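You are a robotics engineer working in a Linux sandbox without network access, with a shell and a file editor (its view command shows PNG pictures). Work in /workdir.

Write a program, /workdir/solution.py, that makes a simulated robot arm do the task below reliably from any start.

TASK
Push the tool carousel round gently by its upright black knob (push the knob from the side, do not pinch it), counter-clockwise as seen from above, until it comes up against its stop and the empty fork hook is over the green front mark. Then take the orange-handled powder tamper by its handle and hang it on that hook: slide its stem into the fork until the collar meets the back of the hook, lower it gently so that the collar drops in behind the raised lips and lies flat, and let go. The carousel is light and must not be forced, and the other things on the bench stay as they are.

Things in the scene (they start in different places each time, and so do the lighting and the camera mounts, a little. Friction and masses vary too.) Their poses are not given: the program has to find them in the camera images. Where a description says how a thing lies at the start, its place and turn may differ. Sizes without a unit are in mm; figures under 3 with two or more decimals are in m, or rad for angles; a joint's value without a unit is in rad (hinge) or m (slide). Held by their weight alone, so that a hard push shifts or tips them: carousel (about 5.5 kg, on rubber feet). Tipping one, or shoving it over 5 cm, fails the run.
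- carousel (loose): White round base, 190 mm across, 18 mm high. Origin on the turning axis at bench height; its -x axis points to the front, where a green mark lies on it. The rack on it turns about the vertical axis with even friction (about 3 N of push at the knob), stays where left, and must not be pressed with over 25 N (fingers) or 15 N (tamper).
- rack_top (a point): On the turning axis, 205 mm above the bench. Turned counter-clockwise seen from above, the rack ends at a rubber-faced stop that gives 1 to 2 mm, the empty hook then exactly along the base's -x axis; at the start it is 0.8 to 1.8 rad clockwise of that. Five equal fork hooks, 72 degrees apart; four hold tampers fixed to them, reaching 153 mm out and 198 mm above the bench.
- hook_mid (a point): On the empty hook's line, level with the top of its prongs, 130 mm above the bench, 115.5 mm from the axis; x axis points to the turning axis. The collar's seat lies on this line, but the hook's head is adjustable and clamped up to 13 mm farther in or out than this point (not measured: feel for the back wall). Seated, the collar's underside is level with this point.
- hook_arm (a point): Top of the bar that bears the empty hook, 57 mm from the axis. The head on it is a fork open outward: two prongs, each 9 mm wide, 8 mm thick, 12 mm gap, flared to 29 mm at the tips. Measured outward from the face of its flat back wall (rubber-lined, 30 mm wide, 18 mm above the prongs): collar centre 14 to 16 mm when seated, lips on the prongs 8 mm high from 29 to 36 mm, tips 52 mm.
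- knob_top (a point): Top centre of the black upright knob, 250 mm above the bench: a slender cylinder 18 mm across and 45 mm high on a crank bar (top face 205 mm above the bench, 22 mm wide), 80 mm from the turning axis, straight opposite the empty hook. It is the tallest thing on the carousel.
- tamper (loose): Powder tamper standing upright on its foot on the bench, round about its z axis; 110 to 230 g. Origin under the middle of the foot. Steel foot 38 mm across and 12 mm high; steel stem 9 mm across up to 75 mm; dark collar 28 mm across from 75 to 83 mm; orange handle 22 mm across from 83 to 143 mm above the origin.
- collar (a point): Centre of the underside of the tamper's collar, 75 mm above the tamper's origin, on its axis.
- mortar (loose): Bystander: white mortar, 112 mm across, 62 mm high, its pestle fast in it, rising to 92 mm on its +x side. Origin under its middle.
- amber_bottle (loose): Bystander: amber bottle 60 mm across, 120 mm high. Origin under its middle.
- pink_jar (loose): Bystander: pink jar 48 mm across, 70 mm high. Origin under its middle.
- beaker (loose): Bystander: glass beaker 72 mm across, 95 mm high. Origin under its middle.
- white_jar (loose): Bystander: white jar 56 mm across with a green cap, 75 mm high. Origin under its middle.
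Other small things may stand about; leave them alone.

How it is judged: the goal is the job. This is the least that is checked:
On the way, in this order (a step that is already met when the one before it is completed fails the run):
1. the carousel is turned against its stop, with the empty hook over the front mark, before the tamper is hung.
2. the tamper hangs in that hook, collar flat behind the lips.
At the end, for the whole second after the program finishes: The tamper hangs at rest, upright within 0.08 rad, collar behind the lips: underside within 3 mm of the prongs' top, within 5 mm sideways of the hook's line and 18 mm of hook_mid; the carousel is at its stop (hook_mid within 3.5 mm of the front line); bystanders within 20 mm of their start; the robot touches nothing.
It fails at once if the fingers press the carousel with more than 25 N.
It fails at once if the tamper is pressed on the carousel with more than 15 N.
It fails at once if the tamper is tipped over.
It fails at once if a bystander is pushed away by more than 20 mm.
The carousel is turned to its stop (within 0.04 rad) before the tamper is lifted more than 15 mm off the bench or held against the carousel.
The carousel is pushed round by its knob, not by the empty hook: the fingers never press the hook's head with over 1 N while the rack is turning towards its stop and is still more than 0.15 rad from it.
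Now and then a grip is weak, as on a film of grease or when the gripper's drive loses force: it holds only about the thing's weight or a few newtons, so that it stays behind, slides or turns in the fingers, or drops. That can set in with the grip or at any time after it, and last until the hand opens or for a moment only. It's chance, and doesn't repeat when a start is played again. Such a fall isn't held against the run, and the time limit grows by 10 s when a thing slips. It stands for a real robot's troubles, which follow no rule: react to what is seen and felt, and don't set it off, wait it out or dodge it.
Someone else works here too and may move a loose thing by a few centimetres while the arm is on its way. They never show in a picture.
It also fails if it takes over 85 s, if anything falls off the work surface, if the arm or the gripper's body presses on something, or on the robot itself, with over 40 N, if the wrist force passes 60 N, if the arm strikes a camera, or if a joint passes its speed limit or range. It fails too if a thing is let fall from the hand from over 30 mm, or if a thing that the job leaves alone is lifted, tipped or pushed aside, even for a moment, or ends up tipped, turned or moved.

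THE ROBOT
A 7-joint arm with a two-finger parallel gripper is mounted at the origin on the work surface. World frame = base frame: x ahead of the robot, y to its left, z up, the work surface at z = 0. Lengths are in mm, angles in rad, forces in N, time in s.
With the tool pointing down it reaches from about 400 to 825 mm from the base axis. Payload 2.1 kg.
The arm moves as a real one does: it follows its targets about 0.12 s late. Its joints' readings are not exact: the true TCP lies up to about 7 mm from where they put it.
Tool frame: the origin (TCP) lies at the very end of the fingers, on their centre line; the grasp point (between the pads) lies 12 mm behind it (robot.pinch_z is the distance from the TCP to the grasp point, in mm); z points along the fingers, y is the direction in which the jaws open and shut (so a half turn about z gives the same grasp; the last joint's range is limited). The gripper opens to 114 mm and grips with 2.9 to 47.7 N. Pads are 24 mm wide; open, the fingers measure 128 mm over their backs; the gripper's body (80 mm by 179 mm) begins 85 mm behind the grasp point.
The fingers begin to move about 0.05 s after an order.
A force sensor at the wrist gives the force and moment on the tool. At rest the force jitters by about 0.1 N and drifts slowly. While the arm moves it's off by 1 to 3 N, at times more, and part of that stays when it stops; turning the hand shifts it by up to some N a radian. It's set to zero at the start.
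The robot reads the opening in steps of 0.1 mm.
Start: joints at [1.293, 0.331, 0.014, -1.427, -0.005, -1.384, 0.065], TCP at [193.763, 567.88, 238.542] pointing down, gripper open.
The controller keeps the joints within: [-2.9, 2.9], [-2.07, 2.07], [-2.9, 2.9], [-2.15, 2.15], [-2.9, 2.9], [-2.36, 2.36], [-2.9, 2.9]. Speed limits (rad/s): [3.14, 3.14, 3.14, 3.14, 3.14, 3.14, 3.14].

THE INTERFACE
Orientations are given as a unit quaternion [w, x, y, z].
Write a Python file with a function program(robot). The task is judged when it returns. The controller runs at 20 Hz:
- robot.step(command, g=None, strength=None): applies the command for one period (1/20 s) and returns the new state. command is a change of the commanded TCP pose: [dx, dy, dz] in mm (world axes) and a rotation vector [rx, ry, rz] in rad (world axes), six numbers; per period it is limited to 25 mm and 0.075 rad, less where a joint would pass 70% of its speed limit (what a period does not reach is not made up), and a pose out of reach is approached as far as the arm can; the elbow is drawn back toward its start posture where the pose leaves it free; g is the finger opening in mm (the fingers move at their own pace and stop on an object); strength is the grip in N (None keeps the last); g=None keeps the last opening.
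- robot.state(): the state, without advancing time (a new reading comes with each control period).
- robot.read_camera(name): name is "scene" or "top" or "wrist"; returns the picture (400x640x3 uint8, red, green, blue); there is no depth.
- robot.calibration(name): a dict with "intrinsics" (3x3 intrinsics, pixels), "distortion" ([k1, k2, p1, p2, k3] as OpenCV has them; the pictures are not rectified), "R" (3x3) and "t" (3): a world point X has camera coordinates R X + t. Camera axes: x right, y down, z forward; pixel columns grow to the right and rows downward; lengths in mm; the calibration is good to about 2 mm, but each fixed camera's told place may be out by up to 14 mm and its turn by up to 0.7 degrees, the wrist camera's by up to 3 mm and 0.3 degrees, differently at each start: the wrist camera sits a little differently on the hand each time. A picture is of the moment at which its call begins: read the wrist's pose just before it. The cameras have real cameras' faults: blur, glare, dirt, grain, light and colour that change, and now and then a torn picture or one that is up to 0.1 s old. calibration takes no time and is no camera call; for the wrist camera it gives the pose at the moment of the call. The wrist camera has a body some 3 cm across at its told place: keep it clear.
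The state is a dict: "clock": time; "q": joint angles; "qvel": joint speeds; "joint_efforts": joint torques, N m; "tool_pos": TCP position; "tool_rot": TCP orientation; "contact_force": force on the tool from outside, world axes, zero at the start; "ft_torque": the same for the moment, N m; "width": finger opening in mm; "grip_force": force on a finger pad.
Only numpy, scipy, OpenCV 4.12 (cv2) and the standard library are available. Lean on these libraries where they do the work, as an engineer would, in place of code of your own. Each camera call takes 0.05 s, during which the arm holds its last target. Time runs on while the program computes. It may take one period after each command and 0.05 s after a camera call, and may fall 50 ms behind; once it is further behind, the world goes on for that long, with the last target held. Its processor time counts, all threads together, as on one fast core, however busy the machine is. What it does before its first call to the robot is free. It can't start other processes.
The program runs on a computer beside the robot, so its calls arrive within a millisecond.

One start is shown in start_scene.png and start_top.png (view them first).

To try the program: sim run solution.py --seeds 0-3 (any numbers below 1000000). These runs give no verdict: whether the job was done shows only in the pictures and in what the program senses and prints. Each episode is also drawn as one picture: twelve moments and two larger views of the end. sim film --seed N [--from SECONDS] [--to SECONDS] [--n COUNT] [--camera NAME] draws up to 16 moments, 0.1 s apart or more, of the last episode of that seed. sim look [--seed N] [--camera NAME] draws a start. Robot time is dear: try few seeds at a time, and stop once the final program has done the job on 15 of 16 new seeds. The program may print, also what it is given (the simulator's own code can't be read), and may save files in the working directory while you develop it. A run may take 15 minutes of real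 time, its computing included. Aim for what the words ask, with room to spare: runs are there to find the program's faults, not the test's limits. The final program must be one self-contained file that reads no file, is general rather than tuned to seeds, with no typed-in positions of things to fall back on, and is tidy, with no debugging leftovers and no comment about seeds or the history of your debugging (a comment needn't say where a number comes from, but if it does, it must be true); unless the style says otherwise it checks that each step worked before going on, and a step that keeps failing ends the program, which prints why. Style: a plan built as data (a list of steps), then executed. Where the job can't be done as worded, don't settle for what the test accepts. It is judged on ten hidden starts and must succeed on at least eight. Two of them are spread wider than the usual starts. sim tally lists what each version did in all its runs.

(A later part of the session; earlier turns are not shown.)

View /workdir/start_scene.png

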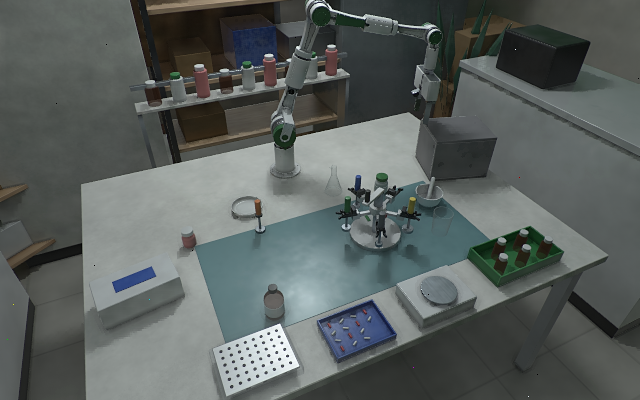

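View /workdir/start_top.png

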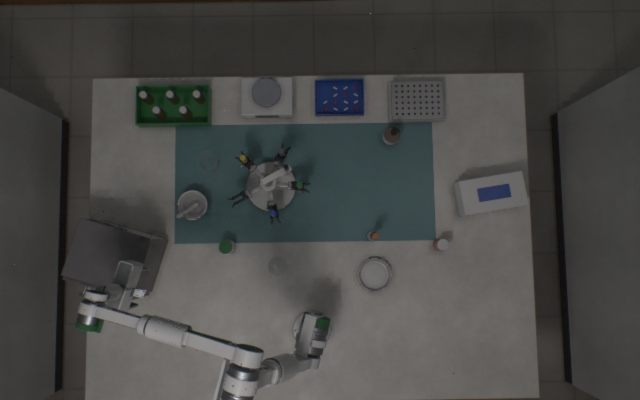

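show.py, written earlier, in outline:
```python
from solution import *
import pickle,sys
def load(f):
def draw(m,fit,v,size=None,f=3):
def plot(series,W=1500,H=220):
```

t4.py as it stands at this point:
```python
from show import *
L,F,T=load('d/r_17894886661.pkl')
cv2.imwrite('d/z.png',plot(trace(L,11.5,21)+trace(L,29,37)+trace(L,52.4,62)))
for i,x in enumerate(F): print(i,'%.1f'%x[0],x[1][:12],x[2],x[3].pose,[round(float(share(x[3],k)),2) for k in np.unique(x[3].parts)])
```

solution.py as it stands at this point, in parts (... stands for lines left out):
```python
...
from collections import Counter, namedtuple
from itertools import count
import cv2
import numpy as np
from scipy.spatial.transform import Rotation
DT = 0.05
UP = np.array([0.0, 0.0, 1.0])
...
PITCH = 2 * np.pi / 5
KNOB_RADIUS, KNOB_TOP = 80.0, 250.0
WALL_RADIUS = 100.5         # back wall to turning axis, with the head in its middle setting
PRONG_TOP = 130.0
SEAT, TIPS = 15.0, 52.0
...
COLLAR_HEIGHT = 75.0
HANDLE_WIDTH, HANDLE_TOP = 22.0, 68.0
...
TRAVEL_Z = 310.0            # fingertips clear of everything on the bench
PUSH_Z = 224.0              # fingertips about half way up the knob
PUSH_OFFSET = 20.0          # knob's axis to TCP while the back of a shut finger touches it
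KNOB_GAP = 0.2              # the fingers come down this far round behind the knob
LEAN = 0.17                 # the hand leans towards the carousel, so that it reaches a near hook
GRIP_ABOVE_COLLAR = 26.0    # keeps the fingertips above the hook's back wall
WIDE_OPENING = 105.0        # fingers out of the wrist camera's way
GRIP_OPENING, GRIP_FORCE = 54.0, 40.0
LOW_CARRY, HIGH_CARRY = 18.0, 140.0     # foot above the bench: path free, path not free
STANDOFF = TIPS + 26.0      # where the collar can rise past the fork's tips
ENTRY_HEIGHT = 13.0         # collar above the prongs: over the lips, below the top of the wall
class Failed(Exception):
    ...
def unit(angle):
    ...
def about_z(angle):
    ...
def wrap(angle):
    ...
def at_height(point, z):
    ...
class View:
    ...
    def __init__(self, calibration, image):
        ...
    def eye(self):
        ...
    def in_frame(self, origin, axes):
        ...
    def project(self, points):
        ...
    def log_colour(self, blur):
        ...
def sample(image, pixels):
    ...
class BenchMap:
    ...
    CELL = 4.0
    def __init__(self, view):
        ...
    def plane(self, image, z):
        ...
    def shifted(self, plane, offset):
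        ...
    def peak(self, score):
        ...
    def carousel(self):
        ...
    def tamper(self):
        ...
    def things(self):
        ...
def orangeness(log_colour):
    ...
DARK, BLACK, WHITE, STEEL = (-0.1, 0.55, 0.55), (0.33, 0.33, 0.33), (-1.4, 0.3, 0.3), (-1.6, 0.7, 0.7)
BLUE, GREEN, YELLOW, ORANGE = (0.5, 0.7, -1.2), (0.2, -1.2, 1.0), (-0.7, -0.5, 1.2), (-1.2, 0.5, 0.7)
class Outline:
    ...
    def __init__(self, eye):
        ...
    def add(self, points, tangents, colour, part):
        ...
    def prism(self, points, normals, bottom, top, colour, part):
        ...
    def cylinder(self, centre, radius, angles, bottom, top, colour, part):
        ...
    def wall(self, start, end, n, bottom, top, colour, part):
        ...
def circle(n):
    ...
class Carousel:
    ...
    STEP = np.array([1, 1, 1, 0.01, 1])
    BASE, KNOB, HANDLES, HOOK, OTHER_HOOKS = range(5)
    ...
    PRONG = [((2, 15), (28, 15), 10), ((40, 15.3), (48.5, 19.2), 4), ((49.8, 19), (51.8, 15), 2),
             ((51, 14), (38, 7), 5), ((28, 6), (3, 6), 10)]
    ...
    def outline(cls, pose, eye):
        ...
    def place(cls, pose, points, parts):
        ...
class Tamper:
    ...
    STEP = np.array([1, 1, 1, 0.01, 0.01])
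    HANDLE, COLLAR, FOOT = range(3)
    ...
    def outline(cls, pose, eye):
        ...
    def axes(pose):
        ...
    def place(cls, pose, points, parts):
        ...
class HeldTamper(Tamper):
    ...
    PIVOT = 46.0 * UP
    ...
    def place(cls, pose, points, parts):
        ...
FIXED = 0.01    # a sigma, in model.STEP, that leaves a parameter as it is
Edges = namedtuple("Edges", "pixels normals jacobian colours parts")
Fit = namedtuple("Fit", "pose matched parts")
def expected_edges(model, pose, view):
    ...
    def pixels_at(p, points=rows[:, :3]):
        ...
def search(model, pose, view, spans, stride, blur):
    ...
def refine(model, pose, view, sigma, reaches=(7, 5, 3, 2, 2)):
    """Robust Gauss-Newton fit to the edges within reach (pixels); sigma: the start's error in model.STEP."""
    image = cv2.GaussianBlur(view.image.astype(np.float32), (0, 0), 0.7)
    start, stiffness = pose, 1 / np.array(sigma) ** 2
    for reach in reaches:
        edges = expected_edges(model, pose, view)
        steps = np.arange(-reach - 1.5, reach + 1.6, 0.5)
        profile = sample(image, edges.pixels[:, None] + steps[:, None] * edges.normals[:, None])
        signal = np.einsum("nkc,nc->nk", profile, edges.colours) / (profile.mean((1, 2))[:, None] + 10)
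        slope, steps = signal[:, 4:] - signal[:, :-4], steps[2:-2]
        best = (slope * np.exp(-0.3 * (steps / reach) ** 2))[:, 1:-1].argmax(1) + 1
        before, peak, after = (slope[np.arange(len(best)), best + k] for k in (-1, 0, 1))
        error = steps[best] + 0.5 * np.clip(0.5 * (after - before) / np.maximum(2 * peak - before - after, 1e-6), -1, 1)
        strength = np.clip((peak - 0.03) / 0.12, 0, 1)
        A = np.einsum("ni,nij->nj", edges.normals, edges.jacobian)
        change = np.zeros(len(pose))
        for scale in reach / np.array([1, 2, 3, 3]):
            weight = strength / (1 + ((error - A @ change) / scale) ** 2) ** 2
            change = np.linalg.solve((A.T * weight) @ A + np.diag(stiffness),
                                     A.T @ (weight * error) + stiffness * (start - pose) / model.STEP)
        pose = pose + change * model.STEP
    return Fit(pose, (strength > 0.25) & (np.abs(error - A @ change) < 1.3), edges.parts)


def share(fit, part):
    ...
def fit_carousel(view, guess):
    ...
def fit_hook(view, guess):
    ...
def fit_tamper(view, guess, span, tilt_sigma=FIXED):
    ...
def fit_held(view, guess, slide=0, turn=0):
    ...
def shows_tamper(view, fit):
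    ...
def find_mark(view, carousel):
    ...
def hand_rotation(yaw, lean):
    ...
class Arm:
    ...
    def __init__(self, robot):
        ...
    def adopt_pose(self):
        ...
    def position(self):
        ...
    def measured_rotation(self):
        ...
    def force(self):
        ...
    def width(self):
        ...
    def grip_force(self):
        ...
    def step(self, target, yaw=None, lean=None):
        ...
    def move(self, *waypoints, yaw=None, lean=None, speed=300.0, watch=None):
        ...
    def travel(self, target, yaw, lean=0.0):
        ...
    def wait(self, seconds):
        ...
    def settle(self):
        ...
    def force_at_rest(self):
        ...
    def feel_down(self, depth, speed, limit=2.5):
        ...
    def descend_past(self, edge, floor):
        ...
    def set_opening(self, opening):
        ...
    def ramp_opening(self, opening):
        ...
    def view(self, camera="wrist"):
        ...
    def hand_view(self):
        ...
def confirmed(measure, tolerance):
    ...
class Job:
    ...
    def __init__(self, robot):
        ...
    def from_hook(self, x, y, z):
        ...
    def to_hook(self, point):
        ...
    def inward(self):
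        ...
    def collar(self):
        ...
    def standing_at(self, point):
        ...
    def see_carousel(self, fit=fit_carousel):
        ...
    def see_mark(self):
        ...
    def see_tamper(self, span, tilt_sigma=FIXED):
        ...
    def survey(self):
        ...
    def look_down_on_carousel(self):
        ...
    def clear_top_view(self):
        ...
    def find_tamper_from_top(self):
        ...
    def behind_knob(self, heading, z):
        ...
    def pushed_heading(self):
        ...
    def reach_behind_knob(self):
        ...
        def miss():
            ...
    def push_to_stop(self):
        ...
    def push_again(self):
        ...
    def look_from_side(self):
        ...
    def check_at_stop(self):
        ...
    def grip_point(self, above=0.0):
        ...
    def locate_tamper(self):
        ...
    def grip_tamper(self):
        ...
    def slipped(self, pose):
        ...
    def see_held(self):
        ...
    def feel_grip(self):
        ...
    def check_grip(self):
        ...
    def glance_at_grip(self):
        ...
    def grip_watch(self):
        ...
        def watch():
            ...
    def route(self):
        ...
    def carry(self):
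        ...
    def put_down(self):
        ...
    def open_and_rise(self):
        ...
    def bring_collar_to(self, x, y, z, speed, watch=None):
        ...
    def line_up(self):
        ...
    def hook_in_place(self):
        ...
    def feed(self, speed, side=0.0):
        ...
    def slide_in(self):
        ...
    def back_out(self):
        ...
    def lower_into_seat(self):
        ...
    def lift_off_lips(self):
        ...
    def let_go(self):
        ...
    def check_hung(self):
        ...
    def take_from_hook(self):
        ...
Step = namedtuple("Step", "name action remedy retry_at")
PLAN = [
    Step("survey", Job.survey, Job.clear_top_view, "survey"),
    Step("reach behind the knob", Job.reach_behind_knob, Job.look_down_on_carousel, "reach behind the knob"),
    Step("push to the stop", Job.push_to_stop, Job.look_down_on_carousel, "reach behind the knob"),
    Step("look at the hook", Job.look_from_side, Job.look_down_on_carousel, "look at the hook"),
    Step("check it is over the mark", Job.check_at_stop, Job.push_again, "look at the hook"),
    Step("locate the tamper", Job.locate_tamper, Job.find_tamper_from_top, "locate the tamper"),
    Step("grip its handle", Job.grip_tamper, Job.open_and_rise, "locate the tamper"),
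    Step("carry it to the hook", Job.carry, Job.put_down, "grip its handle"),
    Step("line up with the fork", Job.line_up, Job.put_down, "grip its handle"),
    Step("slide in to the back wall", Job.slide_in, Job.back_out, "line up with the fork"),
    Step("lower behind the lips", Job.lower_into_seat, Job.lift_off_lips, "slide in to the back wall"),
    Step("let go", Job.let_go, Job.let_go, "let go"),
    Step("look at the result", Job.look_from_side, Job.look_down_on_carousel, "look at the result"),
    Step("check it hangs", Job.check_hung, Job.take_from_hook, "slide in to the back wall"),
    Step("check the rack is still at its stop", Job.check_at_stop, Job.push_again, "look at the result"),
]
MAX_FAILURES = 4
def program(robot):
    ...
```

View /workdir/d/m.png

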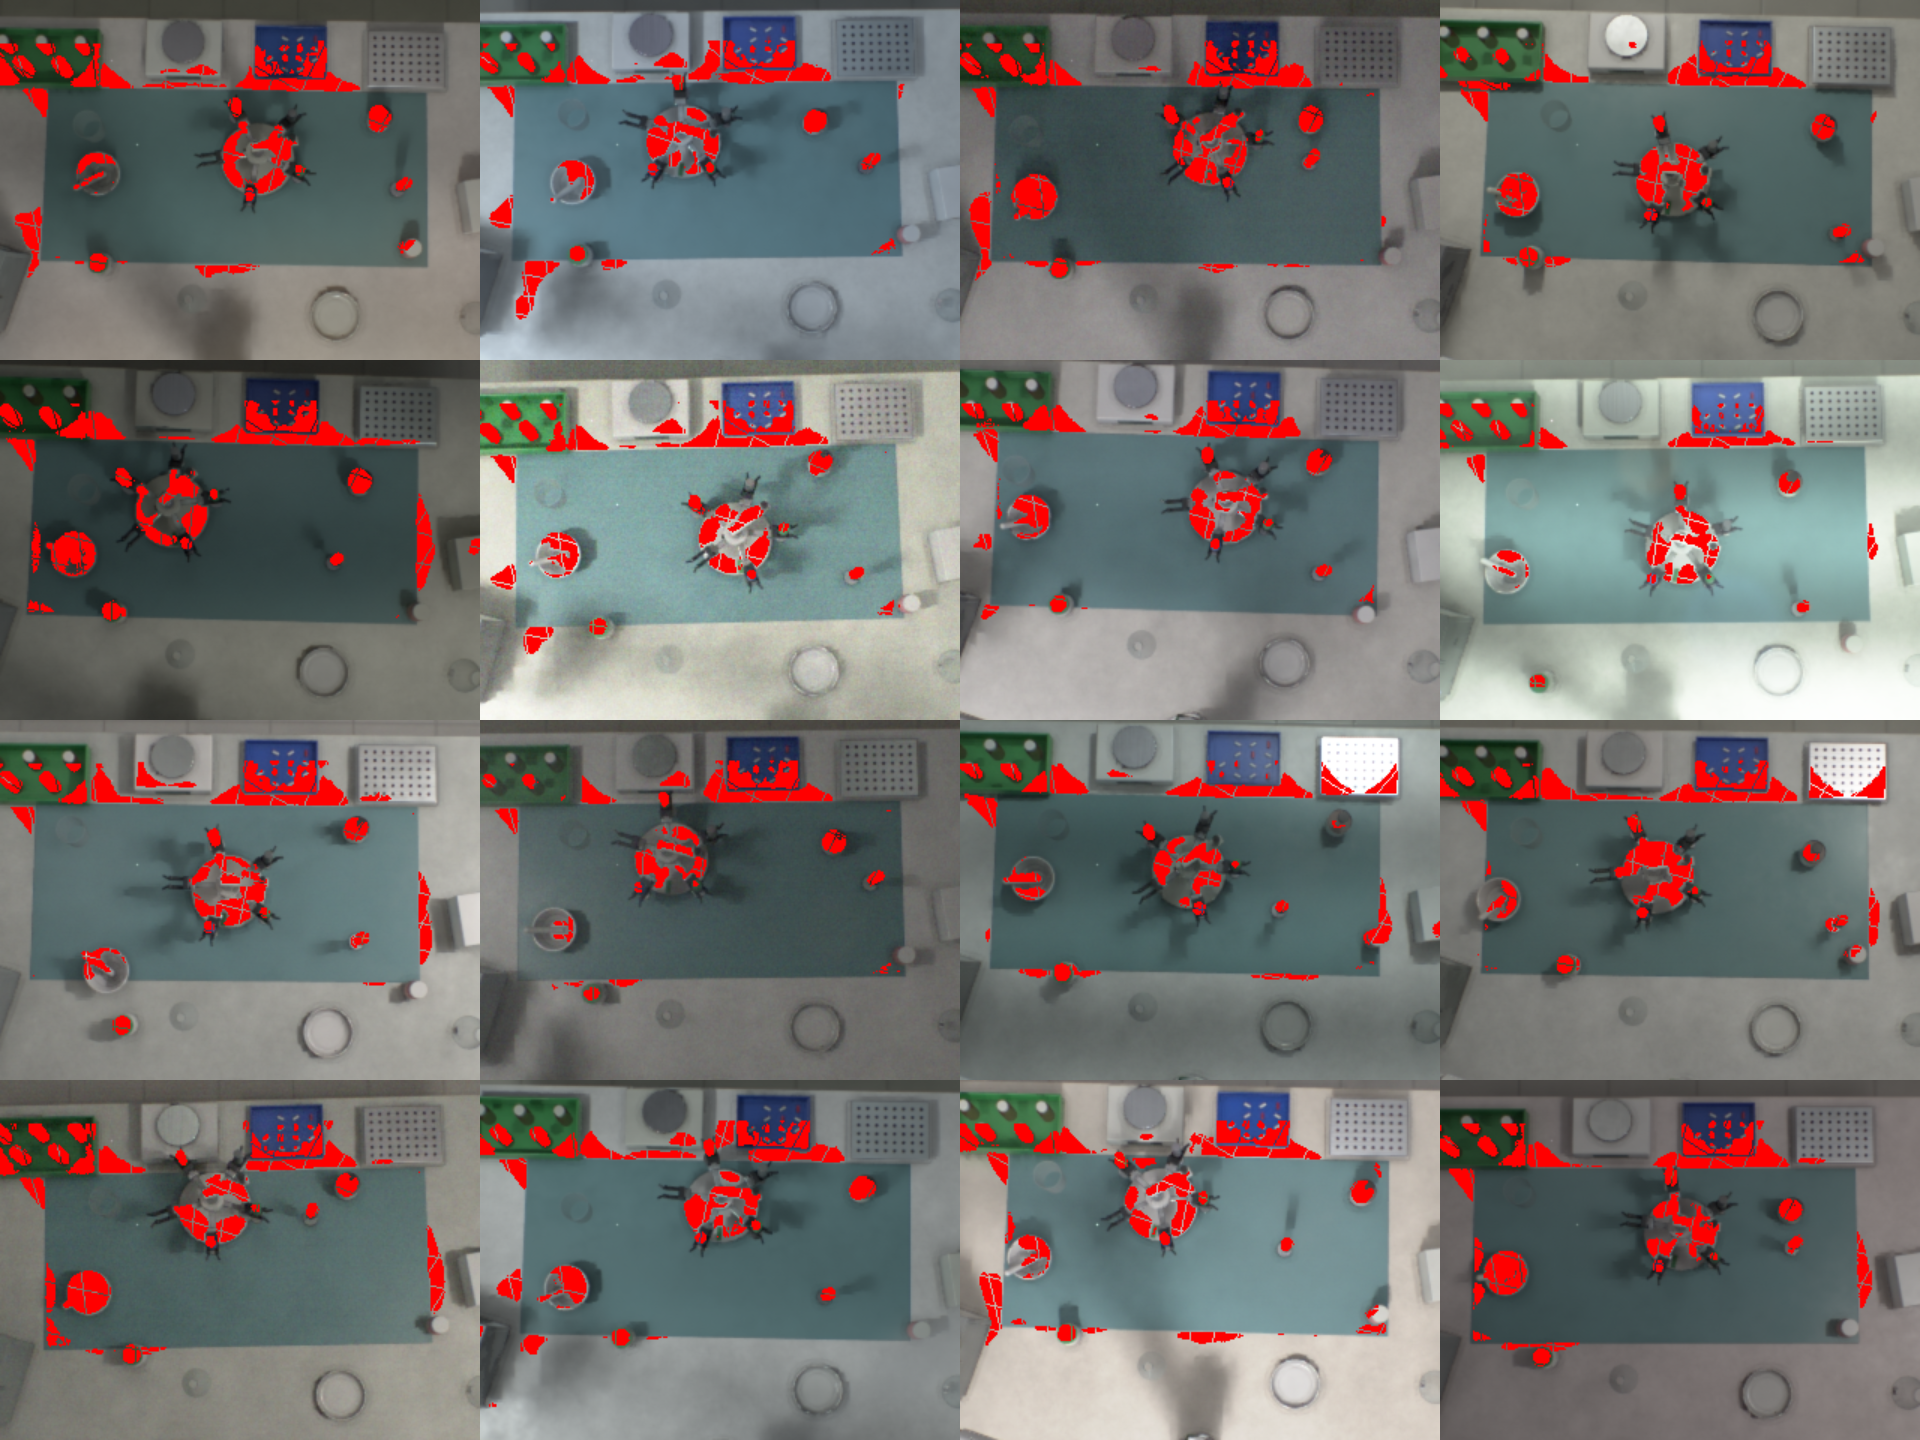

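```bash
cd /workdir; cat > t4.py <<'E'
from show import *
L,F,T=load('d/r_18244653940.pkl'); L2,F2,_=load('d/r_18244659798.pkl')
cv2.imwrite('d/z.png',plot(trace(L,12.3,21.6)+trace(L2,11.8,19.7)+trace(L2,35.5,44)))
for FF in (F,F2):
  H=np.array([np.r_[x[3].pose,share(x[3],0)] for x in FF if x[2]=='HeldTamper']); print(H.min(0),H.max(0))
  print([round(float(share(x[3],3)),2) for x in FF if x[2]=='Carousel'])
print(min(x[4]['grip_force'] for x in L if x[1][:5] in('carry','line ','slide','lower')))
E
python3 t4.py
```

View /workdir/d/z.png

View /workdir/pics/film_12_11.png

```text
[  2.96   -2.008 -26.632  -0.     -0.003   0.558] [  2.96   -2.008 -25.471  -0.      0.019   0.731]
[0.92, 0.92, 0.37, 0.34, 0.12, 0.14, 0.33, 0.17, 0.87, 0.89, 0.6, 0.56, 0.73, 0.73, 0.71, 0.73, 0.73, 0.68, 0.76, 0.76, 0.61, 0.65]
[  2.345  -1.602 -26.157  -0.      0.001   0.615] [  2.346  -1.601 -25.316  -0.      0.023   0.788]
[0.98, 1.0, 0.37, 0.32, 0.19, 0.25, 0.0, 0.0, 0.9, 0.94, 0.53, 0.53, 0.76, 0.74, 0.74, 0.74, 0.77, 0.77, 0.74, 0.74, 0.61, 0.6]
39.975659139454365
```

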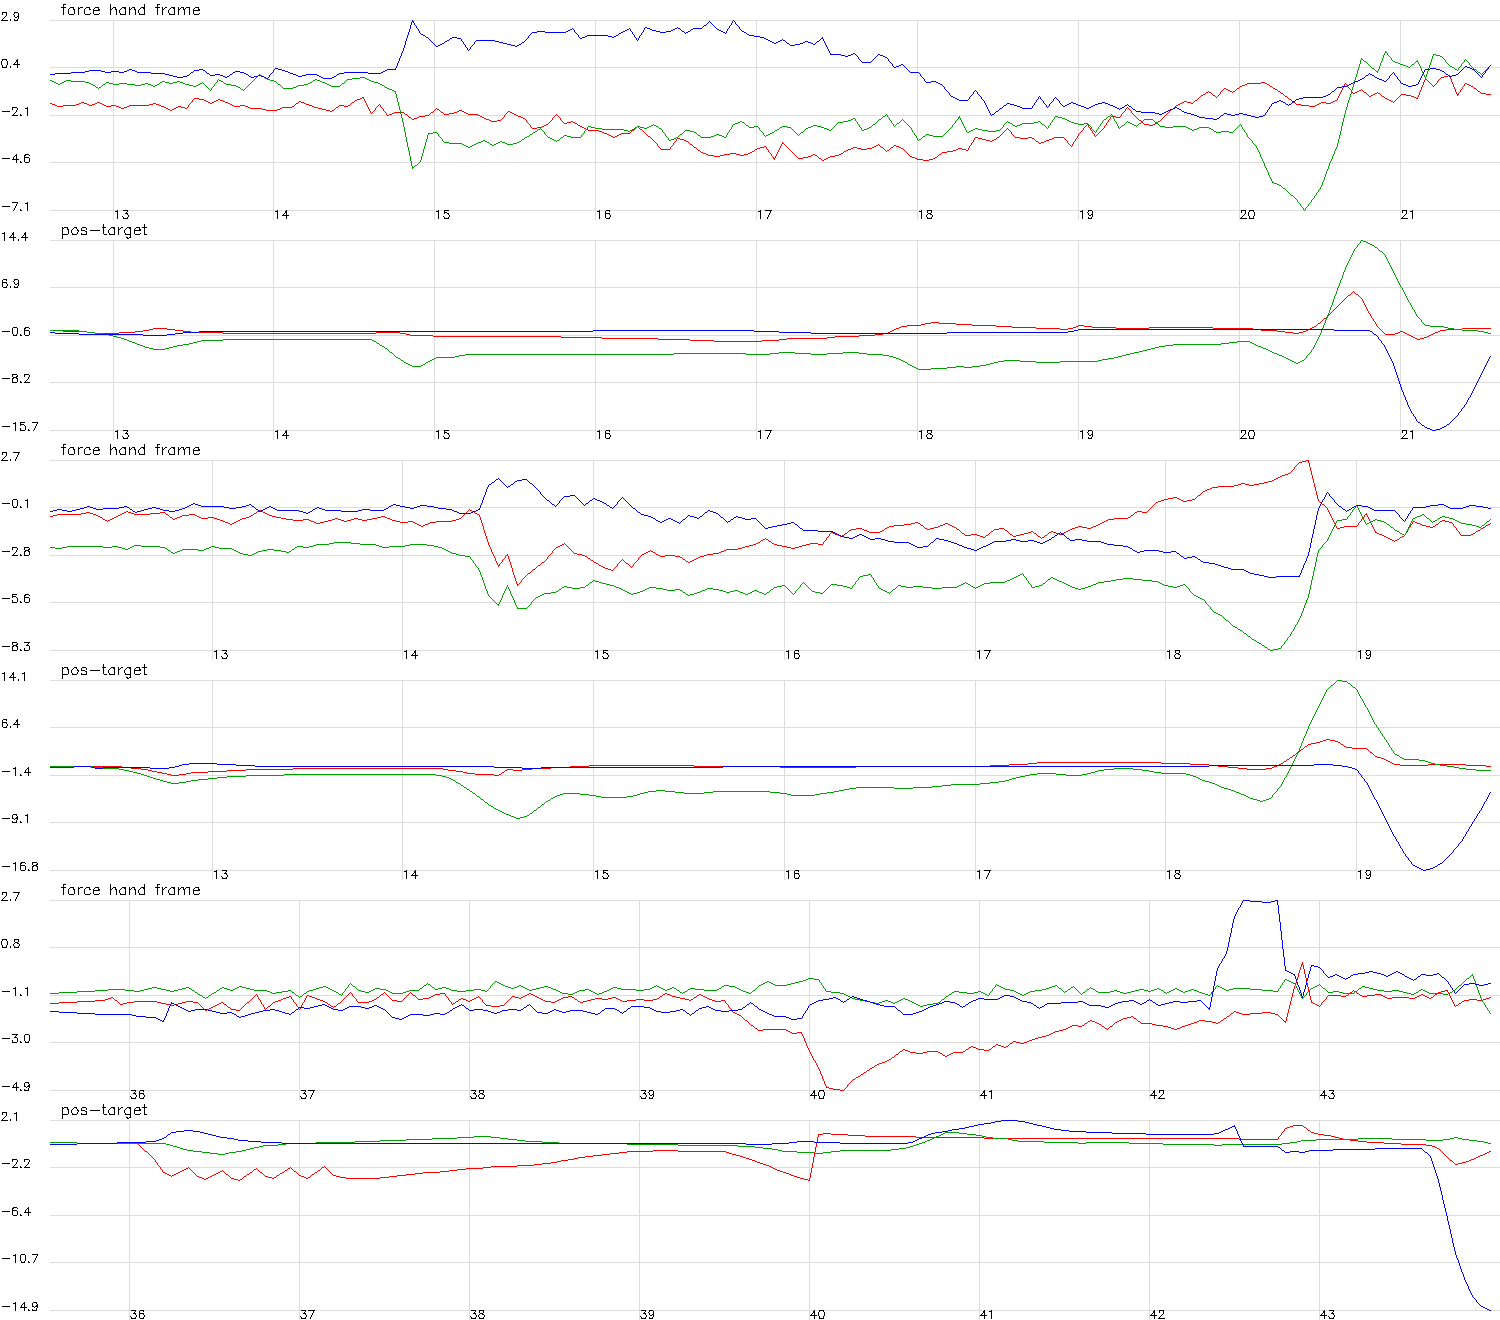

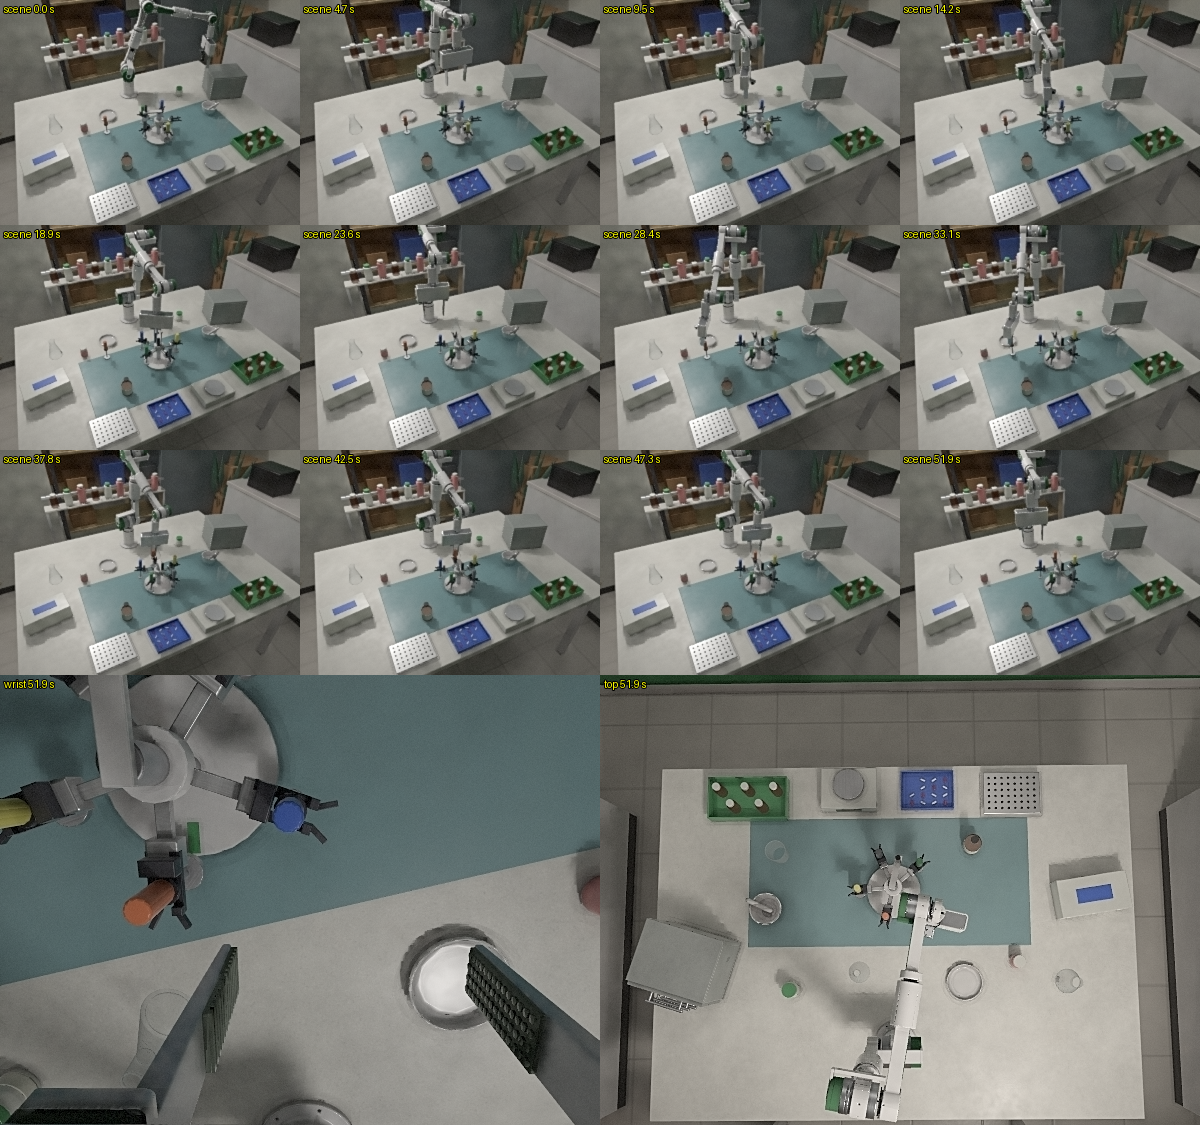

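```bash
cd /workdir; mkdir -p looks; for s in $(seq 100 169); do f=$(sim look --seed $s --camera top | sed 's/picture: //'); mv $f looks/$s.png; done; cat > t8.py <<'E'
from show import *
import glob
s,o=pickle.load(open(glob.glob('d/p_*')[0],'rb')); R=[];ims=[]
for f in sorted(glob.glob('looks/*')):
    v=View(o['top'][0],cv2.imread(f)[...,::-1].copy()); b=BenchMap(v); c=b.carousel(); t=b.tamper()
    R.append((int(f[6:9]),*c[[0,1,3]],*t[:2],np.linalg.norm(t-c[:3]),b.peak(b.plane(orangeness(b.colour),135))[0])); ims.append(v.image[...,::-1])
R=np.array(R); print(R.min(0),R.max(0)); o_=np.argsort(R[:,1]); print(R[o_[:8]],R[o_[-4:]]); print(R[np.argsort(R[:,6])[:4]])
sel=list(o_[:8])+list(o_[-2:])+list(np.argsort(R[:,6])[:2])+list(np.argsort(R[:,5])[:2])+list(np.argsort(R[:,4])[[0,-1]])
im=[cv2.resize(ims[i][70:310,150:470],None,fx=1.5,fy=1.5,interpolation=cv2.INTER_CUBIC) for i in sel]
cv2.imwrite('d/m.png',np.vstack([np.hstack(im[i:i+4]) for i in range(0,16,4)]))
# fork residuals
res=[]
for f in glob.glob('d/r_1824*'):
  L,F,T=load(f)
  for x in F:
    if x[1].startswith('line') and x[2]=='Carousel':
        view=x[4];image = cv2.GaussianBlur(view.image.astype(np.float32), (0, 0), 0.7)
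        e=expected_edges(Carousel,x[3].pose,view); st=np.arange(-5,5.1,.25)
        pr=sample(image,e.pixels[:,None]+st[:,None]*e.normals[:,None]); sg=np.einsum("nkc,nc->nk",pr,e.colours); sl=sg[:,8:]-sg[:,:-8]
        res.append(st[4:-4][sl.argmax(1)][e.parts==3])
r=np.median(res,0);i=0
for a,b,n in Carousel.PRONG: print(a,b,r[i:i+n],r[i+n:i+2*n]); i+=2*n
E
python3 t8.py
```

View /workdir/d/m.png

```text
[ 100.     492.    -136.       1.117  344.    -460.     173.666    0.318] [ 169.     700.     176.       2.513  664.    -180.     540.592    0.728]
[[ 156.     492.     -36.       1.326  436.    -240.     211.547    0.426]
 [ 148.     500.     120.       1.745  420.    -340.     466.905    0.568]
 [ 142.     508.      52.       2.304  408.    -220.     289.8      0.653]
 [ 145.     516.      28.       2.164  408.    -384.     425.92     0.613]
 [ 147.     520.     112.       2.094  344.    -256.     407.922    0.545]
 [ 167.     520.     132.       1.885  452.    -216.     354.581    0.562]
 [ 136.     528.      56.       2.025  600.    -260.     324.099    0.623]
 [ 114.     532.    -136.       1.955  396.    -244.     173.666    0.68 ]] [[ 144.     680.     -12.       1.396  564.    -364.     370.621    0.646]
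 [ 118.     684.     176.       1.676  544.    -180.     382.539    0.597]
 [ 115.     696.     -32.       1.466  492.    -352.     379.494    0.58 ]
 [ 101.     700.     -52.       1.745  664.    -292.     242.685    0.655]]
[[ 114.     532.    -136.       1.955  396.    -244.     173.666    0.68 ]
 [ 113.     660.     -48.       1.885  616.    -244.     200.878    0.672]
 [ 156.     492.     -36.       1.326  436.    -240.     211.547    0.426]
 [ 124.     676.     -20.       2.025  556.    -204.     219.672    0.58 ]]
(2, 15) (28, 15) [0.625 1.125 0.75  0.5   1.    0.75  0.875 0.875 0.75  0.5  ] [ 0.875  0.75   0.625  0.5    0.25   0.25   0.25   0.25   0.125 -0.25 ]
(40, 15.3) (48.5, 19.2) [-1.75  -2.125 -2.5   -2.5  ] [-2.25  -3.    -2.625 -2.25 ]
(49.8, 19) (51.8, 15) [1.875 1.75 ] [1.25 1.5 ]
(51, 14) (38, 7) [1.    0.625 0.5   0.5   0.5  ] [0.   0.25 0.5  1.5  3.75]
(28, 6) (3, 6) [-0.25   0.5    0.25   0.     0.375  0.5    0.25   0.     0.25   0.25 ] [0.25  0.25  0.375 0.75  0.5   0.375 0.25  0.375 0.25  0.125]
```

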